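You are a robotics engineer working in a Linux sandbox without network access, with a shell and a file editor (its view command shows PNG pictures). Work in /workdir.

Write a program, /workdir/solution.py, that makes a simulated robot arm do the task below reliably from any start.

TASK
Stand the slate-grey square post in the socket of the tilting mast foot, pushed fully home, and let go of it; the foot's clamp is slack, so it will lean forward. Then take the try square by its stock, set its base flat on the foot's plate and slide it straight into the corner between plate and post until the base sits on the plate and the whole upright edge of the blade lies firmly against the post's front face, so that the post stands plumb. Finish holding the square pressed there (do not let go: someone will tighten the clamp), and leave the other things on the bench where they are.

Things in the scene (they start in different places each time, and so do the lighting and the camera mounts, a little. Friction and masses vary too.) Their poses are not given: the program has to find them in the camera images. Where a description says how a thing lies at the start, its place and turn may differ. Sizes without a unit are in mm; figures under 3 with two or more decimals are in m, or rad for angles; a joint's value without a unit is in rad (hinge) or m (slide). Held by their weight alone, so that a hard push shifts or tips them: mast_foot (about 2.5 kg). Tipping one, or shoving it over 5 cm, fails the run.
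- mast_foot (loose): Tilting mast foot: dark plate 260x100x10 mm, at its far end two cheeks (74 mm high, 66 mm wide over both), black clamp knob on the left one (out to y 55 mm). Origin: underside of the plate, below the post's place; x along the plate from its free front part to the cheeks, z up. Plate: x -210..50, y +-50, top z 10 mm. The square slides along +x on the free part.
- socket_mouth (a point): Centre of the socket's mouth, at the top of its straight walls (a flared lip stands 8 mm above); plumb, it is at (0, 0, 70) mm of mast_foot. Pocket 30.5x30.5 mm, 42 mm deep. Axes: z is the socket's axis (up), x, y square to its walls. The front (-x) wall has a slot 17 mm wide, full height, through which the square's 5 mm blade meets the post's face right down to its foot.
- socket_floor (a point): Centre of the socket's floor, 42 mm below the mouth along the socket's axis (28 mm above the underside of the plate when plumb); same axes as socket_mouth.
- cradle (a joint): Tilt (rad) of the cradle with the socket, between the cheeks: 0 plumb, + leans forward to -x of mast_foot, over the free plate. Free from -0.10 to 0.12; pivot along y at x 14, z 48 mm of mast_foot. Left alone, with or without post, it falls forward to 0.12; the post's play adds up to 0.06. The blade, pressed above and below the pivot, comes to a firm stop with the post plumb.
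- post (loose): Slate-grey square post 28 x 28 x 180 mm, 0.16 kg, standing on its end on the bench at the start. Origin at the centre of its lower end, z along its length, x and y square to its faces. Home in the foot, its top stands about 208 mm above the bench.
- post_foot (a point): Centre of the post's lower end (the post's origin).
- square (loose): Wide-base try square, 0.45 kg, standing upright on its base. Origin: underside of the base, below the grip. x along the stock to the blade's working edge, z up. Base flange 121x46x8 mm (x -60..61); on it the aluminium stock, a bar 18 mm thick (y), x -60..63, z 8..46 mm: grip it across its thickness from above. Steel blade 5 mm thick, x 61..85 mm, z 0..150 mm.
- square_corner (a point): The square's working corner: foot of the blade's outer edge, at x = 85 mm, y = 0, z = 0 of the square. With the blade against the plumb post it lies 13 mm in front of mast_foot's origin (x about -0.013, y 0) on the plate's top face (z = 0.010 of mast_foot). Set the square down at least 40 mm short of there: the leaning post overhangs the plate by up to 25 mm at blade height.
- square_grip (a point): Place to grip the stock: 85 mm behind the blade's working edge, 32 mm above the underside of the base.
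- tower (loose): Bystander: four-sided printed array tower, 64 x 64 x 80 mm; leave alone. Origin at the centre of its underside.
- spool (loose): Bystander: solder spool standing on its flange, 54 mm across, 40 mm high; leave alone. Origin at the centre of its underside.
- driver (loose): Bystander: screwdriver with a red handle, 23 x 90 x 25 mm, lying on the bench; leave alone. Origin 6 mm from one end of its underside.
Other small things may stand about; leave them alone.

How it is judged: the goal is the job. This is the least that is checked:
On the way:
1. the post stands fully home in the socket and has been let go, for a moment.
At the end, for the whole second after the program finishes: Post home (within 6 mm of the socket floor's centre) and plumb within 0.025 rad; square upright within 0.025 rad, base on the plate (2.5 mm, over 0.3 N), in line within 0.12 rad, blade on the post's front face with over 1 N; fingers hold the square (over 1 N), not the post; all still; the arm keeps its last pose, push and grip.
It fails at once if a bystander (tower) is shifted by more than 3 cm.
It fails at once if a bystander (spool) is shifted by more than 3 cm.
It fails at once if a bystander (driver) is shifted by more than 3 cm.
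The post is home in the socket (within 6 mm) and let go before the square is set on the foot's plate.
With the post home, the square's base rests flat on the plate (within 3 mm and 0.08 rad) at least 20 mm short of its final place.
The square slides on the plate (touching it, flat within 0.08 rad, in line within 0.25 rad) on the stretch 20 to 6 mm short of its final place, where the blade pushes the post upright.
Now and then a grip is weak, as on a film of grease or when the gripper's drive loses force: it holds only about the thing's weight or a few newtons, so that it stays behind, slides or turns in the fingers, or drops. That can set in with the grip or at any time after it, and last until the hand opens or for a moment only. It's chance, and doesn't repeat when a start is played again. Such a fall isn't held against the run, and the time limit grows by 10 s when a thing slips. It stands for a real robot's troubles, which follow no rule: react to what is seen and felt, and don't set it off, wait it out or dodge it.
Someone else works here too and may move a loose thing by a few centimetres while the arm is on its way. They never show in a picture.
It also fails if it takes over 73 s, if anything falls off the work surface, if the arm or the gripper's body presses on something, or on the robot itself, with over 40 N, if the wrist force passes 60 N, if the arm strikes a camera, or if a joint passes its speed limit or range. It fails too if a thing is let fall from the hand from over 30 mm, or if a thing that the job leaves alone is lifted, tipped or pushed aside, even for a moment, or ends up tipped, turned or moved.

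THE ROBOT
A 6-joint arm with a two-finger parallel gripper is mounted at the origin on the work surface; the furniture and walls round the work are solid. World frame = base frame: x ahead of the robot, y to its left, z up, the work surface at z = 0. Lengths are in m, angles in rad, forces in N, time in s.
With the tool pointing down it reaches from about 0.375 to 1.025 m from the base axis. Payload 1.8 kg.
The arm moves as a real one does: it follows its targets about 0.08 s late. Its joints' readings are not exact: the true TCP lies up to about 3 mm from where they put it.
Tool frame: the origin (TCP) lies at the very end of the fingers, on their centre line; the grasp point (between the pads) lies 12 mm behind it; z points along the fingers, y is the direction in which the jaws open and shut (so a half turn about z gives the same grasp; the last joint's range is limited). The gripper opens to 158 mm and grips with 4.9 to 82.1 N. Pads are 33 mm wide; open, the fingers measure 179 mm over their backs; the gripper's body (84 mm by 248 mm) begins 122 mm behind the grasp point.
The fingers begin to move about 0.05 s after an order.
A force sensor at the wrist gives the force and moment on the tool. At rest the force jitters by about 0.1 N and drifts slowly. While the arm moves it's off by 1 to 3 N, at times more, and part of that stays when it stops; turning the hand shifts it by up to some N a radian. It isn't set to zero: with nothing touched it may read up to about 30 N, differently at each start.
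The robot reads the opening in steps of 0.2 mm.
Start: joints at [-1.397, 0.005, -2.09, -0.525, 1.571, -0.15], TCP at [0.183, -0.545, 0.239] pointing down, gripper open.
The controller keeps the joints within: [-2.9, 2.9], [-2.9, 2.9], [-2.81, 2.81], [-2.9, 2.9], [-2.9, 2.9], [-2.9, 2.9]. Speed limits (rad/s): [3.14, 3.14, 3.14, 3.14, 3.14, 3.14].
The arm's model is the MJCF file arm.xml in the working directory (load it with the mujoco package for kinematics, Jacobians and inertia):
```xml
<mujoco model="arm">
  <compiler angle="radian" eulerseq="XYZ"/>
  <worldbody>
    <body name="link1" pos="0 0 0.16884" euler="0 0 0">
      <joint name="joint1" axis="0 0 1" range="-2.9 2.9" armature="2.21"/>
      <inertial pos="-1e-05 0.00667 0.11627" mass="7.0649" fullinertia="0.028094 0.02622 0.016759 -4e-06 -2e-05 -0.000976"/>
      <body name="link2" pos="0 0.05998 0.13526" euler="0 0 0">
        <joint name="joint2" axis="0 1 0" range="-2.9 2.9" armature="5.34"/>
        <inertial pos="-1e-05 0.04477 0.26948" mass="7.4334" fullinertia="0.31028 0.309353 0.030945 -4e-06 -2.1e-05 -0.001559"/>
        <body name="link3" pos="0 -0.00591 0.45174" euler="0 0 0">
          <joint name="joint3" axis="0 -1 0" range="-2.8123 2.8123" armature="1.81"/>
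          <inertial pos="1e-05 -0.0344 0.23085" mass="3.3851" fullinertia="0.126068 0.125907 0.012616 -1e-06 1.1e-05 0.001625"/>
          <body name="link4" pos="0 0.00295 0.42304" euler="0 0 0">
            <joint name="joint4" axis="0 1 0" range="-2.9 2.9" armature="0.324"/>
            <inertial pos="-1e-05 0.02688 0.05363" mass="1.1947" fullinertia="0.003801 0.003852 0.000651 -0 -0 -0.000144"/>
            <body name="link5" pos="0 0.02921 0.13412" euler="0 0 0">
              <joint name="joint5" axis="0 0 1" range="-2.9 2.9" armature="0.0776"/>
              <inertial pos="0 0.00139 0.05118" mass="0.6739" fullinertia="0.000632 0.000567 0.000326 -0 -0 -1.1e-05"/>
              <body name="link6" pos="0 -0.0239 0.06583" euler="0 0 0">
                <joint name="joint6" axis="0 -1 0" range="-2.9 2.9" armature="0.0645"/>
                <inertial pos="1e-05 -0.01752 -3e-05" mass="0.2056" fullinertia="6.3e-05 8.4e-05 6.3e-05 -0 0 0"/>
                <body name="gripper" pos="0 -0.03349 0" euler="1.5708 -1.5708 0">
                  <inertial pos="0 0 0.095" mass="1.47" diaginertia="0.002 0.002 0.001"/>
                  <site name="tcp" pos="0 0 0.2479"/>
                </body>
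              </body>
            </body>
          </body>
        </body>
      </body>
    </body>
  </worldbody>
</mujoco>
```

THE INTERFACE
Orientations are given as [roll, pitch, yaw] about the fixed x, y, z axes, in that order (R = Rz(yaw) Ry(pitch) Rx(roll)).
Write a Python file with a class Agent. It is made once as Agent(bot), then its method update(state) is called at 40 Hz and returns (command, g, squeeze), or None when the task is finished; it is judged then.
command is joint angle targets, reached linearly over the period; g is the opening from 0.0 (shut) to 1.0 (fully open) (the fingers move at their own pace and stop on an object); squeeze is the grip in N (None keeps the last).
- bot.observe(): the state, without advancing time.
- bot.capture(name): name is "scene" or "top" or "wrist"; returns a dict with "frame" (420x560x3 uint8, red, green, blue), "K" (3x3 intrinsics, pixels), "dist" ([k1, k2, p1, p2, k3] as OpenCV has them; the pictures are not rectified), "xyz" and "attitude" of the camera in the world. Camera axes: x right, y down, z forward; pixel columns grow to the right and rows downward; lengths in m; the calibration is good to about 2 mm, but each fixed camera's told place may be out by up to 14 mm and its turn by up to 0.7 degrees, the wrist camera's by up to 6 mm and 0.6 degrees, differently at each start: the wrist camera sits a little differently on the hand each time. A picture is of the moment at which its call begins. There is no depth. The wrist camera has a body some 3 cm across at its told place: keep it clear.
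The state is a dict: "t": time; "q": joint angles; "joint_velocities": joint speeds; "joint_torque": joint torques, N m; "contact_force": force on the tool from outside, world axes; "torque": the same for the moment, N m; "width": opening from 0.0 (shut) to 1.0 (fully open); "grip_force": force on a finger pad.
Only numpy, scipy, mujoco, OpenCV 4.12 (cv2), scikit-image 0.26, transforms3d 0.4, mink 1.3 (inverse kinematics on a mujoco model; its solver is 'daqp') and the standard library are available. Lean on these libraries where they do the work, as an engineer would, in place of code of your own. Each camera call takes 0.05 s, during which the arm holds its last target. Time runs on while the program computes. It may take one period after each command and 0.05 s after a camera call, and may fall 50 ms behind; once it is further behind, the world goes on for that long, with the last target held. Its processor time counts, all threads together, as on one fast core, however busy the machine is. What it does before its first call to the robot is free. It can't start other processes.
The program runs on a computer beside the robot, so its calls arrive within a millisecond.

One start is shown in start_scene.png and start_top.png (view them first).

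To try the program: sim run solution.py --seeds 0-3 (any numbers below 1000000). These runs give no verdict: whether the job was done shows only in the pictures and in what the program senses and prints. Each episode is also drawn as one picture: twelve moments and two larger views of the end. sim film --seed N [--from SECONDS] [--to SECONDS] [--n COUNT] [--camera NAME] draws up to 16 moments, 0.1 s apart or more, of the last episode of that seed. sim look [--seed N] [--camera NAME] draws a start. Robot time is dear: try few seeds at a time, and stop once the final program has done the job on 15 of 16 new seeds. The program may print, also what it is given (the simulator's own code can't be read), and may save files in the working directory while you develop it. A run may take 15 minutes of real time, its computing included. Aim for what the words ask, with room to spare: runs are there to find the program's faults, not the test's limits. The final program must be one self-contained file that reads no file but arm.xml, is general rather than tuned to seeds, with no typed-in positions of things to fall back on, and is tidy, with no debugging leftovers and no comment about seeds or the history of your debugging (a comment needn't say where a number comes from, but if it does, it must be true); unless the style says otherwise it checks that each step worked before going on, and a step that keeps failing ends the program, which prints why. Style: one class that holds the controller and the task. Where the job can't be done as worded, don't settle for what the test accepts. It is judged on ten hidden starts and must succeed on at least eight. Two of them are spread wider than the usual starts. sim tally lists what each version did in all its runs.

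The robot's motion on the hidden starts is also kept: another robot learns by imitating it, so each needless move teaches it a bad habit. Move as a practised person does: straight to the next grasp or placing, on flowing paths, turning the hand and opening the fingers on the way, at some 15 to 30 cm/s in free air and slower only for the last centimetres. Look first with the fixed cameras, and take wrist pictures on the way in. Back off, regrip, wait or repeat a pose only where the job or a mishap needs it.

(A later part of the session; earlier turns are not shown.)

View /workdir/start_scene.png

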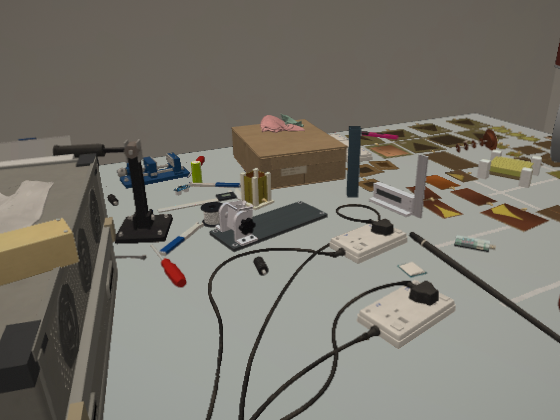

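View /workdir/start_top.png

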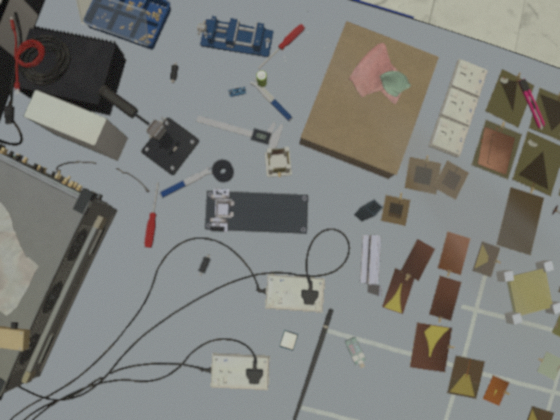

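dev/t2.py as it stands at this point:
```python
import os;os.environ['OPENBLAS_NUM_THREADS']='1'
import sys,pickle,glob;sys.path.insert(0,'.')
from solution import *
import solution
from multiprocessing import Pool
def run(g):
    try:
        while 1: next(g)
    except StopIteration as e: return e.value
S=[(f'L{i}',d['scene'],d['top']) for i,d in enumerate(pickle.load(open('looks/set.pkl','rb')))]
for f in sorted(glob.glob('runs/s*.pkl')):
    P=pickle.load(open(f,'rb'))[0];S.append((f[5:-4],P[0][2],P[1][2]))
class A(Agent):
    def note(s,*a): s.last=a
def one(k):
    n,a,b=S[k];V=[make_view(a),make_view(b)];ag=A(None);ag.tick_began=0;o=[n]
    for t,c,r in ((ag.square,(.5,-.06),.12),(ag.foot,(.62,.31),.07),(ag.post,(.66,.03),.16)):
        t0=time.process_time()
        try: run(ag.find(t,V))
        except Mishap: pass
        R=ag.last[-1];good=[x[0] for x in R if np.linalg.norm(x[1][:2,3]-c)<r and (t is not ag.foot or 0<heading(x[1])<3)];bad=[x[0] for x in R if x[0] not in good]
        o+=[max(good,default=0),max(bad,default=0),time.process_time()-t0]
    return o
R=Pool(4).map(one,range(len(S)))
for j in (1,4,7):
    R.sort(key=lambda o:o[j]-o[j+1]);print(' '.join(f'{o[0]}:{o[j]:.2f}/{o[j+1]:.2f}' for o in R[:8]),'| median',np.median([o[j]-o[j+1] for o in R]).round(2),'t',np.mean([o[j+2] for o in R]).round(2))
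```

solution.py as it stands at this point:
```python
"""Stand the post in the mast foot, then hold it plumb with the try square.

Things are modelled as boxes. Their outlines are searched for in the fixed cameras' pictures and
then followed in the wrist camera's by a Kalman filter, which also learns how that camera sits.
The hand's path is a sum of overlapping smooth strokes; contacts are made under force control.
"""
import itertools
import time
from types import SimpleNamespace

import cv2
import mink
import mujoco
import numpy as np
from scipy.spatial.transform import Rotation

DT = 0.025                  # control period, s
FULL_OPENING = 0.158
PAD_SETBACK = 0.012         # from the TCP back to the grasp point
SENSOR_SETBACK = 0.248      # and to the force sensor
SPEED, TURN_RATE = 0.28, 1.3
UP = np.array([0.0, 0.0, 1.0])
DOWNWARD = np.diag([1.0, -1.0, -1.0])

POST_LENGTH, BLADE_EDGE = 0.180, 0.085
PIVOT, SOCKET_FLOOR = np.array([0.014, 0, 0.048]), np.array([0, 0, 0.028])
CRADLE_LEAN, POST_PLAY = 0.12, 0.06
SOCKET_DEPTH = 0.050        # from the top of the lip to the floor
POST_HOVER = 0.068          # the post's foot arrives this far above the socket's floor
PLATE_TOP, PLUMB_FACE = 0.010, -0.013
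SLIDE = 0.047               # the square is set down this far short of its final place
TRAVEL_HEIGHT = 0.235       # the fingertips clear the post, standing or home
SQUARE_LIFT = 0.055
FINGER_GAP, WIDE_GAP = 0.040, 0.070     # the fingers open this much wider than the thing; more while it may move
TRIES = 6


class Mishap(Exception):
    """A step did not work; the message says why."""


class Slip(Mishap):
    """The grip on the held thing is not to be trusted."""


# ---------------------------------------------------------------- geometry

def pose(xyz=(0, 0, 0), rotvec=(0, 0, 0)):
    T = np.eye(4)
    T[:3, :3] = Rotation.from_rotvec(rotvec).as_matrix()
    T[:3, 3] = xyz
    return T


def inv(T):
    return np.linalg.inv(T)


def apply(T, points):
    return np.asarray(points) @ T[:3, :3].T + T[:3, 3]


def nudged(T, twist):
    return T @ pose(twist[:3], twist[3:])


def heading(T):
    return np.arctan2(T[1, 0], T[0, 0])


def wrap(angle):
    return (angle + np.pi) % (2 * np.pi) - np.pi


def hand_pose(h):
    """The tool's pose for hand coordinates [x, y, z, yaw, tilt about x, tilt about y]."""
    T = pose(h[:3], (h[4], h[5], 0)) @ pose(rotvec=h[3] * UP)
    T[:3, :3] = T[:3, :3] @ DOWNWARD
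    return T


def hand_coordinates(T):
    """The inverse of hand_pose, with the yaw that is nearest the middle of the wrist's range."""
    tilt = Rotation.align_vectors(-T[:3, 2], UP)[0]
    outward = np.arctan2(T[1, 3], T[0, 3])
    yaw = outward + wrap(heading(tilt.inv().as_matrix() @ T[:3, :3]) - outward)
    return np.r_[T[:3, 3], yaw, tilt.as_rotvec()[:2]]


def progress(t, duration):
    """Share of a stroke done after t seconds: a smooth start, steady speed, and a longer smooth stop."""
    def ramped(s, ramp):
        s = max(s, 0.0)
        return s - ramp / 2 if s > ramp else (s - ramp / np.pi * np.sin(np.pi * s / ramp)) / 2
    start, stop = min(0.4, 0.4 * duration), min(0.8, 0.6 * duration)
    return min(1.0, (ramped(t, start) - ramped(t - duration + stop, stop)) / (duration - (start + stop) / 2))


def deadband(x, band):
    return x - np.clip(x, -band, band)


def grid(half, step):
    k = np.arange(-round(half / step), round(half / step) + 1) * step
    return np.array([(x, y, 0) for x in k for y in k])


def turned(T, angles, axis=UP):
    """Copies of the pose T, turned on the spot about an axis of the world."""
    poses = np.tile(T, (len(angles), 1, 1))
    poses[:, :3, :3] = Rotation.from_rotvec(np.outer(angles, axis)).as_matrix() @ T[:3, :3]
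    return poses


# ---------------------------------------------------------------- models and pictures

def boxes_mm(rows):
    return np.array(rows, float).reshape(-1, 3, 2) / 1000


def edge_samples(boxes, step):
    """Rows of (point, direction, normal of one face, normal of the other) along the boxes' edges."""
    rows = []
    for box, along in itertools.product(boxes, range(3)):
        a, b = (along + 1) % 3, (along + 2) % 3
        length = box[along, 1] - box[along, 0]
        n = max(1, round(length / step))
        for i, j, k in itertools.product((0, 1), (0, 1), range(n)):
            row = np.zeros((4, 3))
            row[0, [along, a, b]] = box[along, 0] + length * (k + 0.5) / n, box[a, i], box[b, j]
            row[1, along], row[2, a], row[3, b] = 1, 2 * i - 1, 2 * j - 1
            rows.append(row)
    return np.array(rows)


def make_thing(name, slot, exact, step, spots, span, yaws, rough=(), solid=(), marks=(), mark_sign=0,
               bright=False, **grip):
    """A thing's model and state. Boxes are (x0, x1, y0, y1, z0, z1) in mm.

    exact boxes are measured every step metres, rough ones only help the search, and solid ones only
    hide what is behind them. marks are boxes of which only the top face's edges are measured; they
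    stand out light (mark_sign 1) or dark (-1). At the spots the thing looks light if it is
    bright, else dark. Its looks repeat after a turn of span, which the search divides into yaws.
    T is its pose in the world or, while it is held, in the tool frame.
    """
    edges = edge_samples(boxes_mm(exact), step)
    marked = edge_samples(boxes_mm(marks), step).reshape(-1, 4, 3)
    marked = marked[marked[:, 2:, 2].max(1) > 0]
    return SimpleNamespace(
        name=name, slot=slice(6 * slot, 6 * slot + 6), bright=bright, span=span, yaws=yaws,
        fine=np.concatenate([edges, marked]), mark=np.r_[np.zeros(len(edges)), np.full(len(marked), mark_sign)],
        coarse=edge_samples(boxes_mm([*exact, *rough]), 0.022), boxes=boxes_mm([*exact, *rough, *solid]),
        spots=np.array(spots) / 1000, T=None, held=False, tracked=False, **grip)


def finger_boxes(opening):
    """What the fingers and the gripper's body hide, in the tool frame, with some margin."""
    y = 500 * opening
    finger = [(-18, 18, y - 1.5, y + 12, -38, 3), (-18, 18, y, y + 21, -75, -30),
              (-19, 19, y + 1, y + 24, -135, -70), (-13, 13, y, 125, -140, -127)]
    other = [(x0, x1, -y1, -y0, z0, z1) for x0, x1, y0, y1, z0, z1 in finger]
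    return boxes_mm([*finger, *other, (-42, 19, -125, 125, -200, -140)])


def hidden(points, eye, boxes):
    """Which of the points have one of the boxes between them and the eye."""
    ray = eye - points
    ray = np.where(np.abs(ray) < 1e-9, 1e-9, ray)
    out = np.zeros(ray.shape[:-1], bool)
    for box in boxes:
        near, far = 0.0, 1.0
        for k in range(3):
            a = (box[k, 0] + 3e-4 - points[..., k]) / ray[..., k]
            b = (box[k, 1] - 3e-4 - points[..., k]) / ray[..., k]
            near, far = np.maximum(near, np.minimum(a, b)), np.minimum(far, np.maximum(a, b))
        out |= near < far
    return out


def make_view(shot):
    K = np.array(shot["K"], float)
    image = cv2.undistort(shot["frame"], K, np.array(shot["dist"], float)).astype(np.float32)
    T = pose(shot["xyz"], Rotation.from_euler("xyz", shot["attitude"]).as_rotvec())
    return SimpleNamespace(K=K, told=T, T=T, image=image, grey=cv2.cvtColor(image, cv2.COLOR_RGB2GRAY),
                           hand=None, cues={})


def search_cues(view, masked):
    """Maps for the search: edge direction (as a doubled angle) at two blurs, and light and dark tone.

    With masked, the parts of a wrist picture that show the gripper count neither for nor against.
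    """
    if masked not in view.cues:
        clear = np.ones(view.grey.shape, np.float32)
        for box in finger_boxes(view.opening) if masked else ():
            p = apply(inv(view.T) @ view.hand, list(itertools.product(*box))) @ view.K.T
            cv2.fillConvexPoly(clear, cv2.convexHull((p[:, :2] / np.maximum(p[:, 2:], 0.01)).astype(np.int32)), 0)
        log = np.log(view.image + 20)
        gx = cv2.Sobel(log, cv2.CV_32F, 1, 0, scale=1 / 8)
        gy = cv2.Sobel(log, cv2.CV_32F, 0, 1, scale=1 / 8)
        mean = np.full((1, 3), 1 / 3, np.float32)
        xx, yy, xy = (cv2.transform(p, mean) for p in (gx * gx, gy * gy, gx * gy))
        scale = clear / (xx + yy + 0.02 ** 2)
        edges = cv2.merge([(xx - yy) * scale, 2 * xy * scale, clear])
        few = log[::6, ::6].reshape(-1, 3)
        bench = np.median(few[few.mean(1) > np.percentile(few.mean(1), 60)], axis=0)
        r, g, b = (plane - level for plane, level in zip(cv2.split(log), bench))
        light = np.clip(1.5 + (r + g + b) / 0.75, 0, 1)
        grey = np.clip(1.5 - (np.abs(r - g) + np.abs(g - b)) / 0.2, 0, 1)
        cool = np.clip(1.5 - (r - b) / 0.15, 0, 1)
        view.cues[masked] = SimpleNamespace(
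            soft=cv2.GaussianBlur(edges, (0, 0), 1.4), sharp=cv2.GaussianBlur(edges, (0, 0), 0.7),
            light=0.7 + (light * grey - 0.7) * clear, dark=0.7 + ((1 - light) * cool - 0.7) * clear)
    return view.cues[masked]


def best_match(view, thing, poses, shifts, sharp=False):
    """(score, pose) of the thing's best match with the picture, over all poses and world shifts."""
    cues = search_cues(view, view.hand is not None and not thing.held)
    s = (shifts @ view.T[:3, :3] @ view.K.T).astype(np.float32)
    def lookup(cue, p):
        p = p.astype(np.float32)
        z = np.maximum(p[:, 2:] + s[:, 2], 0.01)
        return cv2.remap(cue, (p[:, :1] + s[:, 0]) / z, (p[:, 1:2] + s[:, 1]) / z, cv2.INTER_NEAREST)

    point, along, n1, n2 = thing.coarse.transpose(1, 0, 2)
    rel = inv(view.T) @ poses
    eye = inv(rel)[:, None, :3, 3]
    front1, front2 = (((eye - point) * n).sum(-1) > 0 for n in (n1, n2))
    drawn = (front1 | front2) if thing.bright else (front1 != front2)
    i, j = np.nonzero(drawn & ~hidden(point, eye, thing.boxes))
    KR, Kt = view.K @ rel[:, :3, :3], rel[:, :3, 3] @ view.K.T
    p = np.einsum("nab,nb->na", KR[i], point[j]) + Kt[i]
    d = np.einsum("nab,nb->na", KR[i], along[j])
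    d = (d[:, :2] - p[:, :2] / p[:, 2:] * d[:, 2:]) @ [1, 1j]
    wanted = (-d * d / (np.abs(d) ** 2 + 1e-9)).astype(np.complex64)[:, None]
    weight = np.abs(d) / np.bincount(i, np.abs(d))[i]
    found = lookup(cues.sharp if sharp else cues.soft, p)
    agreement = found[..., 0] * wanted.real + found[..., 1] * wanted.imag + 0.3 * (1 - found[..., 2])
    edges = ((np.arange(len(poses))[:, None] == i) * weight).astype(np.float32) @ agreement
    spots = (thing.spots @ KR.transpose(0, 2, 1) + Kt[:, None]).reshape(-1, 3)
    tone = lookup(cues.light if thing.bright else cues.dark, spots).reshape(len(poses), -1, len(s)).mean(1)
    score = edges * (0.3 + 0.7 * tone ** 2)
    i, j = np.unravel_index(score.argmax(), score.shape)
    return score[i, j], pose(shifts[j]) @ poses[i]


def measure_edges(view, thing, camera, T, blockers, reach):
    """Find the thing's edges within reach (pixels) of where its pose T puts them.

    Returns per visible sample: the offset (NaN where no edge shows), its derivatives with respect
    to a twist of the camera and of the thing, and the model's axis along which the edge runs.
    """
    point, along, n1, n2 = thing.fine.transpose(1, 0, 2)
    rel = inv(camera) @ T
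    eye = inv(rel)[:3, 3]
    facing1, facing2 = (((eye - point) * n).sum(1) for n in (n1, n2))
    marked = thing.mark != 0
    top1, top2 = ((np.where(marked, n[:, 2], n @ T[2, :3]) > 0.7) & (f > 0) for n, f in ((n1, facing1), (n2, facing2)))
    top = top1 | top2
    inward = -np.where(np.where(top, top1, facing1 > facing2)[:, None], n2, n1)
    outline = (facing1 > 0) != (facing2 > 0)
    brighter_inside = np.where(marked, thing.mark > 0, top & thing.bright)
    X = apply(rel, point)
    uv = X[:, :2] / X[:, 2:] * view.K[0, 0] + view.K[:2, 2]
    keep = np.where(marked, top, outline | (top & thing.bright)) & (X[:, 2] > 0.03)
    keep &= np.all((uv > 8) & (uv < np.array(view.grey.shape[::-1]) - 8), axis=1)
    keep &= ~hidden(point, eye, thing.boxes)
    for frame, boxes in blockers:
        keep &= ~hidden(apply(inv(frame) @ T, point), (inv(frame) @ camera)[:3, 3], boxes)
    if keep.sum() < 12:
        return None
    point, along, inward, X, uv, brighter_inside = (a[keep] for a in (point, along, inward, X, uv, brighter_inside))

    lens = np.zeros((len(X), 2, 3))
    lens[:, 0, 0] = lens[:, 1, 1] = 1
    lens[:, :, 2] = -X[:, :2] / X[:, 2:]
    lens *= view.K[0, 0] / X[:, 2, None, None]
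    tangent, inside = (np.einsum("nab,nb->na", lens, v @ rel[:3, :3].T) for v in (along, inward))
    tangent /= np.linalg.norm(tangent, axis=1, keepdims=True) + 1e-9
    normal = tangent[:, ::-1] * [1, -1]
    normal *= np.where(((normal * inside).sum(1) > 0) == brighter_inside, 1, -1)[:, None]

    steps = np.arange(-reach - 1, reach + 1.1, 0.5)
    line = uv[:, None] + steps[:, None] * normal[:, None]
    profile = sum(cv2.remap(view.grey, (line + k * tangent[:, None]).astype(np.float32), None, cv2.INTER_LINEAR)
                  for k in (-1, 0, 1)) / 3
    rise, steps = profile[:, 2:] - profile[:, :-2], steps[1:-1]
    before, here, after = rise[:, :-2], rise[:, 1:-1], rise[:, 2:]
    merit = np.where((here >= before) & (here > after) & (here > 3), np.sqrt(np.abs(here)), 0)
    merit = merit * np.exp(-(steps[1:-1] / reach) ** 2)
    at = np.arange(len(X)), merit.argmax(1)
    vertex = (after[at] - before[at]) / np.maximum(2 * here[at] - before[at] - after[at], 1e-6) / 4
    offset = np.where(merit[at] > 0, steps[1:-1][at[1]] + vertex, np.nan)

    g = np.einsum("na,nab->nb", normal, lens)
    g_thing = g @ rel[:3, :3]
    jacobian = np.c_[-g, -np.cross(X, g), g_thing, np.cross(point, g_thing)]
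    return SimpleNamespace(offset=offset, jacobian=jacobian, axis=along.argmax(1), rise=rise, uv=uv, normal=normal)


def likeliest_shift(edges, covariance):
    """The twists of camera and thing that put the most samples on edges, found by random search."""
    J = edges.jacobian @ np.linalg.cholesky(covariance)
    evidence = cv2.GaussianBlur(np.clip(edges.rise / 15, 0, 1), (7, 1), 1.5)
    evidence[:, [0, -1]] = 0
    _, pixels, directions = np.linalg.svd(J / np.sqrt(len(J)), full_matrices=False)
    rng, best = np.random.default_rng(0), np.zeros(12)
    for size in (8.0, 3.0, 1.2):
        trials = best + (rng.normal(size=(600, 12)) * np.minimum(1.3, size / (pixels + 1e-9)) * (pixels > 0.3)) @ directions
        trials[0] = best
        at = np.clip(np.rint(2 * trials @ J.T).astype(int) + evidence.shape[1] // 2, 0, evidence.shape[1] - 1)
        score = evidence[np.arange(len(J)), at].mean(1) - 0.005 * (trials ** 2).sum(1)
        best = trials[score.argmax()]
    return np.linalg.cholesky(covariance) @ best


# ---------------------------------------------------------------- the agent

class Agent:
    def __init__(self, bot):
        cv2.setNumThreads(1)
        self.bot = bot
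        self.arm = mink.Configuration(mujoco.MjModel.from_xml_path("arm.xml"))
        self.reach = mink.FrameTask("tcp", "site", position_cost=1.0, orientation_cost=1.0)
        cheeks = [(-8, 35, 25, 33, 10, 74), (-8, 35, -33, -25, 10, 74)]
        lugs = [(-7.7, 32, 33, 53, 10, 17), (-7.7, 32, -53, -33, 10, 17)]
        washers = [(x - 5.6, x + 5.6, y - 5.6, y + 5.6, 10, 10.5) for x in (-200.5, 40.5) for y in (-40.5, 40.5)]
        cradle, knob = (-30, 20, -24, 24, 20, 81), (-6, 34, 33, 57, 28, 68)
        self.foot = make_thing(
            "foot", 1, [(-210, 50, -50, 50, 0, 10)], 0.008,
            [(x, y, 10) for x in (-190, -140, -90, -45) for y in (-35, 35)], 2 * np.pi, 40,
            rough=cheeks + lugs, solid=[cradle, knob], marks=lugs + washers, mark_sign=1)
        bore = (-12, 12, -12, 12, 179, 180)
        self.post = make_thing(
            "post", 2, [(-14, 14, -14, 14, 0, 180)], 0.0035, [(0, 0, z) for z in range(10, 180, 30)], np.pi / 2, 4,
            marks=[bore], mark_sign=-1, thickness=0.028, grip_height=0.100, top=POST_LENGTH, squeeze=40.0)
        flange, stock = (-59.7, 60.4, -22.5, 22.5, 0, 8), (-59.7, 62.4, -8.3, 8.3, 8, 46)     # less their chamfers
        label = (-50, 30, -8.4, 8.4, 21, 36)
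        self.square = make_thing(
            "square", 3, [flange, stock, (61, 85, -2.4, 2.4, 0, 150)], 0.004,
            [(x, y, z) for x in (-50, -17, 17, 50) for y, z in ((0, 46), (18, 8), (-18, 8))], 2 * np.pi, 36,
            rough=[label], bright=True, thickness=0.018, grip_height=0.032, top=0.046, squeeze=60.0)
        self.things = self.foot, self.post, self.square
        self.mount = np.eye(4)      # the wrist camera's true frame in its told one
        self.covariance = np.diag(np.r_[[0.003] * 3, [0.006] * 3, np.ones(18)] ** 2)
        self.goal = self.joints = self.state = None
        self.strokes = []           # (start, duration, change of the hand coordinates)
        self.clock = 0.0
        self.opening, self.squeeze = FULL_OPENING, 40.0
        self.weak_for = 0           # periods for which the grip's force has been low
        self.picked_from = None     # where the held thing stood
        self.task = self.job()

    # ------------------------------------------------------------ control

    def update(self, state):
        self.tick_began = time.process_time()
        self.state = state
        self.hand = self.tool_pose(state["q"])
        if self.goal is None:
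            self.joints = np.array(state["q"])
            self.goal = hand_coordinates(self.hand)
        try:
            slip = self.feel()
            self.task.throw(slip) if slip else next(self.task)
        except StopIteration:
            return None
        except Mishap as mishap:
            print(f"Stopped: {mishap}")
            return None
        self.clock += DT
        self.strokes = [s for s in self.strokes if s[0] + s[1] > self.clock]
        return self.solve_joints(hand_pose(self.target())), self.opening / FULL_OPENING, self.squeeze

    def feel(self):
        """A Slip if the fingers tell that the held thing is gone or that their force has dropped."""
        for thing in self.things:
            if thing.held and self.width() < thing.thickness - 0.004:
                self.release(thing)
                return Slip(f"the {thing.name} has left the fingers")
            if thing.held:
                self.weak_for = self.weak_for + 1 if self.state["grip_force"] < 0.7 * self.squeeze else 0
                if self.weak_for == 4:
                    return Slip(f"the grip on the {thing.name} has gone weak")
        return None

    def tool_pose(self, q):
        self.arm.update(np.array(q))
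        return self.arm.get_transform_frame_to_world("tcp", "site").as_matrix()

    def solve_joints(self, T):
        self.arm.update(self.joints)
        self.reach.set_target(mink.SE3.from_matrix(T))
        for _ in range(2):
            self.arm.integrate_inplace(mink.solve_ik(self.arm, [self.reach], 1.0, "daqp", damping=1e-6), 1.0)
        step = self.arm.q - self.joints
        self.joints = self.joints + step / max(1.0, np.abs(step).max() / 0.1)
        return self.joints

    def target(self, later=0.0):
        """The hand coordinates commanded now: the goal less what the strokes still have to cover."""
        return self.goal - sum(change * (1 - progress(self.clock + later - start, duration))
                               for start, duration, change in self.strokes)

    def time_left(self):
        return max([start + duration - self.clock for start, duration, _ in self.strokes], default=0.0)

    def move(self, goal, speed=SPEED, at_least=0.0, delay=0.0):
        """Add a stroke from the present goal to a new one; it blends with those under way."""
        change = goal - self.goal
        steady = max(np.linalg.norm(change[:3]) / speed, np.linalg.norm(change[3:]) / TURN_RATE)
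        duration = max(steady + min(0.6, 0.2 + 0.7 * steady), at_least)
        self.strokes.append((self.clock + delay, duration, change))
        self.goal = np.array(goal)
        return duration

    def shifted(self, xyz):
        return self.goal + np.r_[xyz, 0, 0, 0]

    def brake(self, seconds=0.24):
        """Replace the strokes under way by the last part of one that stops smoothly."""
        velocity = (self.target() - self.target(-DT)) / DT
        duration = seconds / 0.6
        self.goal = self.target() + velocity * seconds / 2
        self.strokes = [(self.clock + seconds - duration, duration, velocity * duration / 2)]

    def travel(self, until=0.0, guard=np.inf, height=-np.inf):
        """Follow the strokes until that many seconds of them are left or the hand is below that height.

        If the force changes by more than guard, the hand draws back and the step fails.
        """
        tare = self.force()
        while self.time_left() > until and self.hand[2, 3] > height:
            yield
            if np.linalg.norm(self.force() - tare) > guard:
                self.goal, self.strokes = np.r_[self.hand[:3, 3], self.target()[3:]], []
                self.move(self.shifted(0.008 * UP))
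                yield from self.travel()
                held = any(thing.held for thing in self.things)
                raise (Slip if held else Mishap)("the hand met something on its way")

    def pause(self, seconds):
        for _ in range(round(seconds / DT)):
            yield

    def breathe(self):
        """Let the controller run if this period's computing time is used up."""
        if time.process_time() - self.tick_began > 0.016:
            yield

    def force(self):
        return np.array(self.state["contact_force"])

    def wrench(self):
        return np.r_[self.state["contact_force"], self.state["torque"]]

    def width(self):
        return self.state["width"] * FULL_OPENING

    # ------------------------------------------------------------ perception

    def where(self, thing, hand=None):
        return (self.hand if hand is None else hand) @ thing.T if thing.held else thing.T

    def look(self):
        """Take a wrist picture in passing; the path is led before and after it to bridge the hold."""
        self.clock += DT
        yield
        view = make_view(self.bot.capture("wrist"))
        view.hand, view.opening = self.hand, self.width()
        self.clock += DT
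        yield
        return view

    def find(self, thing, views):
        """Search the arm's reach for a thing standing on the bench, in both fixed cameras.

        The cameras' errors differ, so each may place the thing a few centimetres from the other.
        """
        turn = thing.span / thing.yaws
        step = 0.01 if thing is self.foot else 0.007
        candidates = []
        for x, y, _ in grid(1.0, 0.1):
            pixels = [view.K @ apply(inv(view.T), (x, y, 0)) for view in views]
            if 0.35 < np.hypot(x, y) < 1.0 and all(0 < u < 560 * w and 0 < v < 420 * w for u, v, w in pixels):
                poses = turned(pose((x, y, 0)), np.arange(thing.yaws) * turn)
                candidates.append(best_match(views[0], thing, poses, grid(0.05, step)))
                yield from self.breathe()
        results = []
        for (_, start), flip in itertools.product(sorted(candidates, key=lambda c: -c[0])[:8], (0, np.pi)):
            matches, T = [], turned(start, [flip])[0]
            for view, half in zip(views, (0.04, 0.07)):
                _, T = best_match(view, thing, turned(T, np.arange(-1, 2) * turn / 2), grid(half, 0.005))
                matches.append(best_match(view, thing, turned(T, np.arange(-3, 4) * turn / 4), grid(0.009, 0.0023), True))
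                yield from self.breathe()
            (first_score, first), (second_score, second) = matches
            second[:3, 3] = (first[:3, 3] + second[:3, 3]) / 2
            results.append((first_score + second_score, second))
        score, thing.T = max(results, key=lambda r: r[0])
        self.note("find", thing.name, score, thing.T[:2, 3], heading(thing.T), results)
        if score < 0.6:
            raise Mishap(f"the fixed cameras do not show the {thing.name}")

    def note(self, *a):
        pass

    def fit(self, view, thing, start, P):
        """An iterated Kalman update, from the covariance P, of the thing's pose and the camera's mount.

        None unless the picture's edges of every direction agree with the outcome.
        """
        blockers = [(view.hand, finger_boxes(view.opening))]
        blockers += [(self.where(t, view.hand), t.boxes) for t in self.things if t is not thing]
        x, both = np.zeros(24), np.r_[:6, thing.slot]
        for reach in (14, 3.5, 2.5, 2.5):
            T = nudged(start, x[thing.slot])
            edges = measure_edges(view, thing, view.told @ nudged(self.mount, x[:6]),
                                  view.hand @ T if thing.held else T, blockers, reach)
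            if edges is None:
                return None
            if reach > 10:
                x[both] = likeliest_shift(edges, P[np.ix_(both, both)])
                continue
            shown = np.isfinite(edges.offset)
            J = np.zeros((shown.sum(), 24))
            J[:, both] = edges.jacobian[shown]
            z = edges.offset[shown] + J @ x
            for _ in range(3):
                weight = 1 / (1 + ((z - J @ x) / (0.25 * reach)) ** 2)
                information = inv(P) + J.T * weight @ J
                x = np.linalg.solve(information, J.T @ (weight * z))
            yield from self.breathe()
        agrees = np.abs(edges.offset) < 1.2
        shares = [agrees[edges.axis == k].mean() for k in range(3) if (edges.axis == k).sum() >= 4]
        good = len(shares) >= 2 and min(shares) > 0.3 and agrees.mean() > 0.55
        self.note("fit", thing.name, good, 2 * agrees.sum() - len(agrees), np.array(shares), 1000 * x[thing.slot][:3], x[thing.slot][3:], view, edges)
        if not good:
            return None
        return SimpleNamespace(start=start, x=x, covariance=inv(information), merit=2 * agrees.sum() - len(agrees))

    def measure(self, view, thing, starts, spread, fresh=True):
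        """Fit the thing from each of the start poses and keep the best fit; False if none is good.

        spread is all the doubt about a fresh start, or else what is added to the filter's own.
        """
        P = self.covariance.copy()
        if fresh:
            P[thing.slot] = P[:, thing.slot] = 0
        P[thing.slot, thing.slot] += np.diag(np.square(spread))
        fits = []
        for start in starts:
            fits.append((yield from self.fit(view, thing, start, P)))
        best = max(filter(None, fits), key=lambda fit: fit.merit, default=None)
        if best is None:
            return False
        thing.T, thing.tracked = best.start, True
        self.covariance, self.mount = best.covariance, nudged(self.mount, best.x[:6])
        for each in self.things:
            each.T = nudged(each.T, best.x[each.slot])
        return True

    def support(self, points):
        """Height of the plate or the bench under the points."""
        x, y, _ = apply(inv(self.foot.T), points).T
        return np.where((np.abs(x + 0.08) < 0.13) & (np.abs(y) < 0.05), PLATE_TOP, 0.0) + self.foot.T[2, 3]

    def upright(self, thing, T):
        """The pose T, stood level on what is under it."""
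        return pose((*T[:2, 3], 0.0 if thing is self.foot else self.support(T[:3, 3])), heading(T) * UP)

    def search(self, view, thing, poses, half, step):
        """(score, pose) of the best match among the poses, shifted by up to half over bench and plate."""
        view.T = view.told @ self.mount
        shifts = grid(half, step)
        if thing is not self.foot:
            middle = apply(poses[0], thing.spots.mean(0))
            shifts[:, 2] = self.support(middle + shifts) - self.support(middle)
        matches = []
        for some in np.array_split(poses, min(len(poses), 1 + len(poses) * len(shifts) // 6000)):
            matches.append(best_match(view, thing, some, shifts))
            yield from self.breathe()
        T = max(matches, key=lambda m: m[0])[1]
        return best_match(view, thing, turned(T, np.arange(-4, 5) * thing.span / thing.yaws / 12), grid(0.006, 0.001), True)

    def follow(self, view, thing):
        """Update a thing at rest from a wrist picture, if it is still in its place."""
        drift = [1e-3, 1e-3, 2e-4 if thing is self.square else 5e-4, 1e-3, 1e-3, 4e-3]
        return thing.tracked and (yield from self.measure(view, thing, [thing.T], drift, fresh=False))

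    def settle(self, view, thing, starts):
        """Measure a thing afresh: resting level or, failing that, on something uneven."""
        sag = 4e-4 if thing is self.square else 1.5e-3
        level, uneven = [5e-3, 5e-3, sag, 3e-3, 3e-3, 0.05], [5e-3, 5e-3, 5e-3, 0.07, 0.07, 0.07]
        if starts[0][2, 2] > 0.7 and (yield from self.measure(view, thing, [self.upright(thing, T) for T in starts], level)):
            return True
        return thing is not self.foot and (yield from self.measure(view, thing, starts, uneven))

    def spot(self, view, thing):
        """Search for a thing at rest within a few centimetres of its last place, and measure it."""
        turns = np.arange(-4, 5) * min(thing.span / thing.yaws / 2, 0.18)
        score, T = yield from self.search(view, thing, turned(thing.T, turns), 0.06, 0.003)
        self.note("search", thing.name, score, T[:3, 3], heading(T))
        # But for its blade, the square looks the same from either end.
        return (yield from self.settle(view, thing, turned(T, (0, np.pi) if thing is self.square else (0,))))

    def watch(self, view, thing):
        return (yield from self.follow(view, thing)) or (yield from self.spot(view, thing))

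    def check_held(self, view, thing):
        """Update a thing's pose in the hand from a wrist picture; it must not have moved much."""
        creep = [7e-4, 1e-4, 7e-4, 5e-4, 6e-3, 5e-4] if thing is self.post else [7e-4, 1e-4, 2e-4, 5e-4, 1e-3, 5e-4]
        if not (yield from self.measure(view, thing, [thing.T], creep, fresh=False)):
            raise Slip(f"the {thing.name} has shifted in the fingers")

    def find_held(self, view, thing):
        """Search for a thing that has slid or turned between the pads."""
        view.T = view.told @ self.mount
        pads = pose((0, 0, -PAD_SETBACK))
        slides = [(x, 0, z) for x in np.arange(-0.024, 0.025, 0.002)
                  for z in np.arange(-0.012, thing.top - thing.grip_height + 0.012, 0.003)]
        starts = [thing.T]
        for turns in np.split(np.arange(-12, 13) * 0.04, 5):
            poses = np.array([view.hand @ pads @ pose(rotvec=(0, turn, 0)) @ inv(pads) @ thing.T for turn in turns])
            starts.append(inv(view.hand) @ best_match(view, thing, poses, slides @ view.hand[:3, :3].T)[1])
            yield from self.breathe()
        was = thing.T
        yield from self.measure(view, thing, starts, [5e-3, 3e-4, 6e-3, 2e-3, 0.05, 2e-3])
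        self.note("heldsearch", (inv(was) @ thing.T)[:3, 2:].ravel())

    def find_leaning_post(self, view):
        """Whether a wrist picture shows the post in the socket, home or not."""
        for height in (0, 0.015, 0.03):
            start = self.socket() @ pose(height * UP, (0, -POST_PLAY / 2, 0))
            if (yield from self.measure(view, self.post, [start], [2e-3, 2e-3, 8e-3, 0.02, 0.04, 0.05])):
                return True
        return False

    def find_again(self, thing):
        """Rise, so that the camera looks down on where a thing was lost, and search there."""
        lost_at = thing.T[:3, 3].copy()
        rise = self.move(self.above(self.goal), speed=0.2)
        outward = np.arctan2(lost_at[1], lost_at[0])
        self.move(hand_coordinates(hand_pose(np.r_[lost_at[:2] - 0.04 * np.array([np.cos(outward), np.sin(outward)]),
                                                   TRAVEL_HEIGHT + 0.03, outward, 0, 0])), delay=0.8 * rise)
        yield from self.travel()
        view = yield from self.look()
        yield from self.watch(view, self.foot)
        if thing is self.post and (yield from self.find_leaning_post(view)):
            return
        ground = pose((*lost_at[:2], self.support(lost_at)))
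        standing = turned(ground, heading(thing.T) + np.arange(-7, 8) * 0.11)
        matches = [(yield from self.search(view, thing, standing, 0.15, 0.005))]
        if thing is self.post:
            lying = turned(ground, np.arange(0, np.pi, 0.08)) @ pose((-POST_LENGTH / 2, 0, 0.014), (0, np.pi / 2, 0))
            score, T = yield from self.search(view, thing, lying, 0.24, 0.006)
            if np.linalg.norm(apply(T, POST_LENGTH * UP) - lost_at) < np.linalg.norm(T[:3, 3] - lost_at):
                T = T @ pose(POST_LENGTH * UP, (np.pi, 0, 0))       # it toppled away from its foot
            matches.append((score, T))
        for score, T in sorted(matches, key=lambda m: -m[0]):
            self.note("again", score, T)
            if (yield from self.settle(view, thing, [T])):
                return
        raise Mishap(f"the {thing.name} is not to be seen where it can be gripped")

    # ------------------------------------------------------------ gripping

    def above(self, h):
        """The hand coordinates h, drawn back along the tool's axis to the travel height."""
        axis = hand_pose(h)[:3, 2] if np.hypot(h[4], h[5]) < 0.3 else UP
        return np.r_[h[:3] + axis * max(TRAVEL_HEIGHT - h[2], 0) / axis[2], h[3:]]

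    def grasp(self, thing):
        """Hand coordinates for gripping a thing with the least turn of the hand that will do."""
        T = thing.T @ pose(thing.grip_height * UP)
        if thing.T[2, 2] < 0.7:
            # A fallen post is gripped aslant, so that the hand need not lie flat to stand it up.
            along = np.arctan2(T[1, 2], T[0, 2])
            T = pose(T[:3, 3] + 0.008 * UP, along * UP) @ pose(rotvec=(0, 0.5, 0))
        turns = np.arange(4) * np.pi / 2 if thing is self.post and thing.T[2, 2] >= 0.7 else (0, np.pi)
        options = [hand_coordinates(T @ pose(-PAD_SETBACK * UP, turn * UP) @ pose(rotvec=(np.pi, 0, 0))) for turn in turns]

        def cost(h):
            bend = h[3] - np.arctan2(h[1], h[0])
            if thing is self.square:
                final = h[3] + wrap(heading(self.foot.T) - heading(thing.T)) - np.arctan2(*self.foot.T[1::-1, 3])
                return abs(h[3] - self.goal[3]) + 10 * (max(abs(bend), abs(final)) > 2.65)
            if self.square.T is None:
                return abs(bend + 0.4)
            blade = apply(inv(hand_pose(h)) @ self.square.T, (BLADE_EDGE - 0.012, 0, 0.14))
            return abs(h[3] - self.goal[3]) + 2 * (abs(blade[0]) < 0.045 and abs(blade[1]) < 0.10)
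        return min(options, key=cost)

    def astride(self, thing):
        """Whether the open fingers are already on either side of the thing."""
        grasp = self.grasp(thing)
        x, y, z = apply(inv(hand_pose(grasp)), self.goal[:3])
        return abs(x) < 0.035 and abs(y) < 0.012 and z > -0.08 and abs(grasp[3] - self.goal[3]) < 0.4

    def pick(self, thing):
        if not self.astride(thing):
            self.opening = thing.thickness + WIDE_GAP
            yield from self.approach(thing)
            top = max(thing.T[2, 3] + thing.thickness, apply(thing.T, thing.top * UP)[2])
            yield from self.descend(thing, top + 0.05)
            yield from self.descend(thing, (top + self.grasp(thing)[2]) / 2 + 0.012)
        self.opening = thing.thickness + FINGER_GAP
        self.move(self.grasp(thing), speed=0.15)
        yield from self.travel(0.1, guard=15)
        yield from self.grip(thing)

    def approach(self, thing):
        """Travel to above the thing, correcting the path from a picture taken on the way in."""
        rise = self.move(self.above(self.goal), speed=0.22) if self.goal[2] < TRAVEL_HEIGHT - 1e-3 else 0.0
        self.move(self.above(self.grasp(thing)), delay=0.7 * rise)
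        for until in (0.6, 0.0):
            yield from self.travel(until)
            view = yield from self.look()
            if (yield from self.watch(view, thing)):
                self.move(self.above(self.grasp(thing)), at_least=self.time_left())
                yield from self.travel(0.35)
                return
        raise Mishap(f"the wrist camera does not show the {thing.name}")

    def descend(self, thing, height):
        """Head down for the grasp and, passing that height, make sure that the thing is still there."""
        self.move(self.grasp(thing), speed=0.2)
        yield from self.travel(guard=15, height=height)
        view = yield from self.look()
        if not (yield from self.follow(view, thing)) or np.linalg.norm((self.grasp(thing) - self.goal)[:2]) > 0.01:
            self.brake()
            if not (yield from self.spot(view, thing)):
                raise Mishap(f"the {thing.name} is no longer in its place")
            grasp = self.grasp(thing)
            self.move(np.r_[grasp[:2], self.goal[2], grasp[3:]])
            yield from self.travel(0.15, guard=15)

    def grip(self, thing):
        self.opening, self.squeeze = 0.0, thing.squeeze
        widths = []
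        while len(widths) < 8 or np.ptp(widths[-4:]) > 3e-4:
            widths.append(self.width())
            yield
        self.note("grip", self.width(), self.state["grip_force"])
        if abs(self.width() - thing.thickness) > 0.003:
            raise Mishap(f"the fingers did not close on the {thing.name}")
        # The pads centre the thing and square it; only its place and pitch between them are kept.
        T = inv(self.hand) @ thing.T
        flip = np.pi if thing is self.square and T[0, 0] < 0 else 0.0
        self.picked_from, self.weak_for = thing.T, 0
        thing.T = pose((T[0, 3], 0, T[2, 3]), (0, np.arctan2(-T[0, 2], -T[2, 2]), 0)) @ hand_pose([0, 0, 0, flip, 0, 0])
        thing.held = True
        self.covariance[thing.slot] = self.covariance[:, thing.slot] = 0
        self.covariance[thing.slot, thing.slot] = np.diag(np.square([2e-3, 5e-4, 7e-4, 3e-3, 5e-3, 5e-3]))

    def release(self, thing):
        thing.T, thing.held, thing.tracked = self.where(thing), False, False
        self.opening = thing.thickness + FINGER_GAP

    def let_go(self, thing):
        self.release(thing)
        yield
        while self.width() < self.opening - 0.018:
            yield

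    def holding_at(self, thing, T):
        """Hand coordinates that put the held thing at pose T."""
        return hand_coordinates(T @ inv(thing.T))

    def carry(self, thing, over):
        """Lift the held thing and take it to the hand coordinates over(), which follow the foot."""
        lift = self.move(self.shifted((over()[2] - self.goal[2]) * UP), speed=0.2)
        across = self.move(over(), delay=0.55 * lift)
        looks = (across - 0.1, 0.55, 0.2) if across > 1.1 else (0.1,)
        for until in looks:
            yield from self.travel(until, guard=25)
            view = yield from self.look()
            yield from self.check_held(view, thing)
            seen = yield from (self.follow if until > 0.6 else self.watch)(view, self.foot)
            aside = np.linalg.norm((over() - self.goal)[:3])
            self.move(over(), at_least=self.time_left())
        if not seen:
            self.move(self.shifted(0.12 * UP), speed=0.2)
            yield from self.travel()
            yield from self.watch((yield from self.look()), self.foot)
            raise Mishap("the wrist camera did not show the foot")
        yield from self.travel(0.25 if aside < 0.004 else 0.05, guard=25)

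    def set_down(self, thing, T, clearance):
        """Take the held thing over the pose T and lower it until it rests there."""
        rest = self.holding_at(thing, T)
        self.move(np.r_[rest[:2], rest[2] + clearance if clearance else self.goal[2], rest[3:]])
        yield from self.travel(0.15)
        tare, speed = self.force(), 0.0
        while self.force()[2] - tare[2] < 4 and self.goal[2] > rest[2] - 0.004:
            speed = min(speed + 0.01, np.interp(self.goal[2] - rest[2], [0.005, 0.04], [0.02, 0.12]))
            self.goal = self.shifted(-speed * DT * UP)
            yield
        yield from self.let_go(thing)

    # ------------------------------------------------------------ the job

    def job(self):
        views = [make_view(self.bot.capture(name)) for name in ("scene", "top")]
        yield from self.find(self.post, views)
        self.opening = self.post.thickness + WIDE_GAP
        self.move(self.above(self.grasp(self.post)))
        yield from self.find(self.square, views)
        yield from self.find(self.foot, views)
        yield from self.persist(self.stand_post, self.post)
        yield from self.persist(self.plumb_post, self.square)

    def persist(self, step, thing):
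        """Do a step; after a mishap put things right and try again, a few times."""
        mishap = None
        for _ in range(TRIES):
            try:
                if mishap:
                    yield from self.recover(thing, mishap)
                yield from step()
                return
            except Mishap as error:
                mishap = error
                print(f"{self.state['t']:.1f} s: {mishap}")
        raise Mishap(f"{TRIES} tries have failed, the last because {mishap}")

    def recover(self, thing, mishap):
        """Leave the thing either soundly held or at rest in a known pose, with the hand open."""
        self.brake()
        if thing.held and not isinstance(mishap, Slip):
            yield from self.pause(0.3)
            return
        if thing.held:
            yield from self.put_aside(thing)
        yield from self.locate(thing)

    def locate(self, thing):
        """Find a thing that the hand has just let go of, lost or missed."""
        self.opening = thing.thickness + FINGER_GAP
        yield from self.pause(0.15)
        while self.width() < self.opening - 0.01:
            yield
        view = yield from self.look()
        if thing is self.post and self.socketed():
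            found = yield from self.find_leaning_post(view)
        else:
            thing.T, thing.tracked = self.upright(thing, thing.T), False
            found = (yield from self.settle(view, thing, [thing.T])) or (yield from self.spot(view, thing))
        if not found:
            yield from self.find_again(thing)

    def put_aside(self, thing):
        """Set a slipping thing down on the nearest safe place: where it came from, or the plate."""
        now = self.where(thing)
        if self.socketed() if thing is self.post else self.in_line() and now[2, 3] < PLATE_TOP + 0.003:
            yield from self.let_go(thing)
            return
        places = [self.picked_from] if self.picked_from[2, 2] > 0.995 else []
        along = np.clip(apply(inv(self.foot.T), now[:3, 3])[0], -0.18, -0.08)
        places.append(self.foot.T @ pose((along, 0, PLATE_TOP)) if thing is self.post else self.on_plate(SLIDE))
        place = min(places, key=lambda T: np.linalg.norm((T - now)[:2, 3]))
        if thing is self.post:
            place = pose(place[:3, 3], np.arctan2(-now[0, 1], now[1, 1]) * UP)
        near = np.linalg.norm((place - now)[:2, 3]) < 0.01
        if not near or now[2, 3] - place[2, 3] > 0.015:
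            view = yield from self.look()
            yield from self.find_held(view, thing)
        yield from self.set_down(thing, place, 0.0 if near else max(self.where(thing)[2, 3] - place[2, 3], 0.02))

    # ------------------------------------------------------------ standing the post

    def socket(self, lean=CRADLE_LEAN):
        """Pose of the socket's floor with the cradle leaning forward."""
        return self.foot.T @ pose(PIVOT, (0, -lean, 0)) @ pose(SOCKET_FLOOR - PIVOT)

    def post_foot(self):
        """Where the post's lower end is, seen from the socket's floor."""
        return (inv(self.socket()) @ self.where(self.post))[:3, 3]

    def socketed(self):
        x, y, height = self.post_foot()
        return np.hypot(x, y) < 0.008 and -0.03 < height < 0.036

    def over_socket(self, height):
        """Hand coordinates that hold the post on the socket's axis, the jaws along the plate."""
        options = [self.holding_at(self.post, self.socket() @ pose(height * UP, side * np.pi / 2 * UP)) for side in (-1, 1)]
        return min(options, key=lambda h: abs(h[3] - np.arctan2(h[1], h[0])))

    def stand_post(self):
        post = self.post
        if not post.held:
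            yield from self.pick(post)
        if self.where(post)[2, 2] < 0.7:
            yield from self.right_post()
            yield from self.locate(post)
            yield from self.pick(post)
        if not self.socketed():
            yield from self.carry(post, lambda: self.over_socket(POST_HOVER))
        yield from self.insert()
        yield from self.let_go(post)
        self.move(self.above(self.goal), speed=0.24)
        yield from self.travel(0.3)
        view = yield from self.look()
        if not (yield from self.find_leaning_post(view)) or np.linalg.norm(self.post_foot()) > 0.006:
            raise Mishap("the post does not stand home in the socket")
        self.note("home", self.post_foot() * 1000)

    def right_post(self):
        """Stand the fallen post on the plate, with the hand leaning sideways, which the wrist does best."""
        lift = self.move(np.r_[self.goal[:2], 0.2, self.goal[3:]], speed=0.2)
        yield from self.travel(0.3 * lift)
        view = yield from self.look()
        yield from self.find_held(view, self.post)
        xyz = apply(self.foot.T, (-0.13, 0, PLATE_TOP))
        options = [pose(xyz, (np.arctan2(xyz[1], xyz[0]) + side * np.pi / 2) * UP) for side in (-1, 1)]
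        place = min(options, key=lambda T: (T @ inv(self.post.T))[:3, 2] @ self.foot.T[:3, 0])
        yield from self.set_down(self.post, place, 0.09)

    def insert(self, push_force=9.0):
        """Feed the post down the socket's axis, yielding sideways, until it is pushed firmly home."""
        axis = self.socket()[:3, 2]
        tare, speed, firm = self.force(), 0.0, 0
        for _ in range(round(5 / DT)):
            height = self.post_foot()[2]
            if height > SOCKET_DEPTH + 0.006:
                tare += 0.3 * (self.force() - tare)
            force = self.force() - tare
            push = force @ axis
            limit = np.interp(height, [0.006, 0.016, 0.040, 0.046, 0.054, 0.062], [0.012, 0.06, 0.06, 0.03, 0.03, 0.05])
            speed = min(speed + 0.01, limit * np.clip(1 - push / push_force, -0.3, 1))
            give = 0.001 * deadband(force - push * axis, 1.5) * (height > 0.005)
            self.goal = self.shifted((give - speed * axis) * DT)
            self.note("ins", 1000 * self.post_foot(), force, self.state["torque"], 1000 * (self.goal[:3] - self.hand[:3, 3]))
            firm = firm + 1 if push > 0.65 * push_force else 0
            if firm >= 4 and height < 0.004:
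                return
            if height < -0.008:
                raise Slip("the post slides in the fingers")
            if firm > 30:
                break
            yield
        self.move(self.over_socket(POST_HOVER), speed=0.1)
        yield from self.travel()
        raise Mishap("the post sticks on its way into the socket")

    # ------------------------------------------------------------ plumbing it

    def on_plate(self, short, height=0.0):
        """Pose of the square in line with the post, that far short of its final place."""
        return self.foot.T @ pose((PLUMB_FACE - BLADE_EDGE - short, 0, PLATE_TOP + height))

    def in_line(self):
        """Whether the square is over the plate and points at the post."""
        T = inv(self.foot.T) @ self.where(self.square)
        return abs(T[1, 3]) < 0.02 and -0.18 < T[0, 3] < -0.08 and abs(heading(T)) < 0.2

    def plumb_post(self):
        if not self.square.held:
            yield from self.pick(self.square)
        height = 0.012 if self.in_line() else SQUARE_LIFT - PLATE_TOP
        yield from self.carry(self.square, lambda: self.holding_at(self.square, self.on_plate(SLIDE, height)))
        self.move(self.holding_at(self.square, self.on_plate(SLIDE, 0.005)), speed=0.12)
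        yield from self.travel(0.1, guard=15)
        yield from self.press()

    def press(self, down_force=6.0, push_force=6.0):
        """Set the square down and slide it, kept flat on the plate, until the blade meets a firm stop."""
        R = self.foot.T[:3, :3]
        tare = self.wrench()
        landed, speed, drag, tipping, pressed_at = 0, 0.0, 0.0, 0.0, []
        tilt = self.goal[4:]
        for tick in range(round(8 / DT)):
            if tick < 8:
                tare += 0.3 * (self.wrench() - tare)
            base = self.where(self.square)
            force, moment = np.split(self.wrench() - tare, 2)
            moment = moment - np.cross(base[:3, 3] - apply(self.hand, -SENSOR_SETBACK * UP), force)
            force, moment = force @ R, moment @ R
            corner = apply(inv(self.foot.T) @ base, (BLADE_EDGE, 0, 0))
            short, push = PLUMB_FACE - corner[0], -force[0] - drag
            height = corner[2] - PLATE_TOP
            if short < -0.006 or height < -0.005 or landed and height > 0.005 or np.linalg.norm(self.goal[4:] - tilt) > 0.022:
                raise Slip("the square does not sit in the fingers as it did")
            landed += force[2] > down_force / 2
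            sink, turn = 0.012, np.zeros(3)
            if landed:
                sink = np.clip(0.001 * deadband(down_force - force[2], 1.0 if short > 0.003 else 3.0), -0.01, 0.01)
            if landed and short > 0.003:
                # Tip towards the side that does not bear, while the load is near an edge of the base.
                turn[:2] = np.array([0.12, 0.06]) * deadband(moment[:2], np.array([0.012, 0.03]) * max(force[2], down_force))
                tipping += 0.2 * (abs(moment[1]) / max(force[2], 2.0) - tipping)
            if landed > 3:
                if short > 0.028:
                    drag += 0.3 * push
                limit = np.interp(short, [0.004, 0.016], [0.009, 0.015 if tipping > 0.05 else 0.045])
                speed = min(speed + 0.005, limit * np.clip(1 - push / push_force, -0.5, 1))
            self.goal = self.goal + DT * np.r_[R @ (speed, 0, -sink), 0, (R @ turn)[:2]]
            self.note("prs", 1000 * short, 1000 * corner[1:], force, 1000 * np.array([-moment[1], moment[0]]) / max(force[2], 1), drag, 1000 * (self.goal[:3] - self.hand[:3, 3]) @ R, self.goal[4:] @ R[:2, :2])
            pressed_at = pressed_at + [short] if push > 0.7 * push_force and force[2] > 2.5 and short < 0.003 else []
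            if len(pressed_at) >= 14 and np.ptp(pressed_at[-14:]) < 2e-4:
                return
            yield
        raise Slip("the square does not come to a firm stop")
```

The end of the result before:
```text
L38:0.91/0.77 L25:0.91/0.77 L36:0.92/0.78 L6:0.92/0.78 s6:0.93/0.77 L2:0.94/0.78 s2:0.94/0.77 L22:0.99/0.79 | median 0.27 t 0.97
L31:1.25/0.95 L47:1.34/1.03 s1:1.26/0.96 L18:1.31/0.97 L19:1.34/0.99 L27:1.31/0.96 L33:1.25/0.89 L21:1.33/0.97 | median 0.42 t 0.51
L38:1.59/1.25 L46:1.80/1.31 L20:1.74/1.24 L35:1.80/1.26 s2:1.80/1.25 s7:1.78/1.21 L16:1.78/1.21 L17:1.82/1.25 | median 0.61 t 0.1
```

```bash
cd /workdir; cp solution.py base.py
python - <<'E'
s=open('solution.py').read()
s=s.replace('''    score = edges * (0.3''','''    if thing.bright:    # its faint outline must show in the upright edges as well as in the level ones
        upright = ((np.arange(len(poses))[:, None] == i) * weight * along[j, 2]).astype(np.float32)
        standing = upright @ agreement
        share = upright.sum(1, keepdims=True) + 1e-6
        edges = (edges + np.minimum(standing / share, (edges - standing) / (1 - share))) / 2
    score = edges * (0.3''')
open('solution.py','w').write(s)
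E
python dev/t2.py | head -1; cp solution.py v2.py; cp base.py solution.py
sed -i 's/light = np.clip(1.5 + (r + g + b) \/ 0.75, 0, 1)/light = np.clip(1.5 + (r + g + b) \/ 0.75, 0, 1)/; s/0.02 \*\* 2/0.025 ** 2/' solution.py; python dev/t2.py | head -1; cp base.py solution.py
python - <<'E'
import sys;sys.path.insert(0,'dev')
src=open('dev/t2.py').read().split('def one')[0];exec(src)
for k in (2,6,25,36,38):
    n,a,b=S[k];ag=A(None);ag.tick_began=0;run(ag.find(ag.square,[make_view(a),make_view(b)]))
    print([(round(float(x[0]),2),*x[1][:2,3].round(2).tolist()) for x in sorted(ag.last[-1],key=lambda x:-x[0])[:6]])
E
```

```text
s6:0.84/0.73 L2:0.85/0.74 L6:0.85/0.73 L38:0.85/0.72 s2:0.83/0.71 L41:0.88/0.75 L10:0.89/0.76 L42:0.86/0.73 | median 0.25 t 0.96
L25:0.86/0.75 L38:0.87/0.75 L6:0.87/0.76 L36:0.88/0.76 s6:0.88/0.75 L2:0.89/0.76 s2:0.89/0.75 L11:0.91/0.75 | median 0.25 t 0.84
[(0.94, 0.51, -0.06), (0.78, 0.29, 0.56), (0.77, 0.28, 0.56), (0.76, 0.28, 0.56), (0.75, 0.51, -0.06), (0.74, 0.3, 0.55)]
[(0.92, 0.53, -0.06), (0.78, 0.3, 0.55), (0.77, 0.3, 0.55), (0.76, 0.29, 0.56), (0.73, 0.53, -0.06), (0.73, 0.3, 0.55)]
[(0.91, 0.5, -0.08), (0.77, 0.28, 0.56), (0.77, 0.3, 0.55), (0.76, 0.3, 0.55), (0.76, 0.29, 0.55), (0.76, 0.28, 0.56)]
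[(0.92, 0.53, -0.08), (0.78, 0.3, 0.55), (0.77, 0.3, 0.55), (0.77, 0.28, 0.56), (0.75, 0.28, 0.56), (0.74, 0.29, 0.55)]
[(0.91, 0.54, -0.08), (0.9, 0.54, -0.07), (0.77, 0.29, 0.56), (0.76, 0.28, 0.56), (0.76, 0.29, 0.56), (0.75, 0.29, 0.56)]
```

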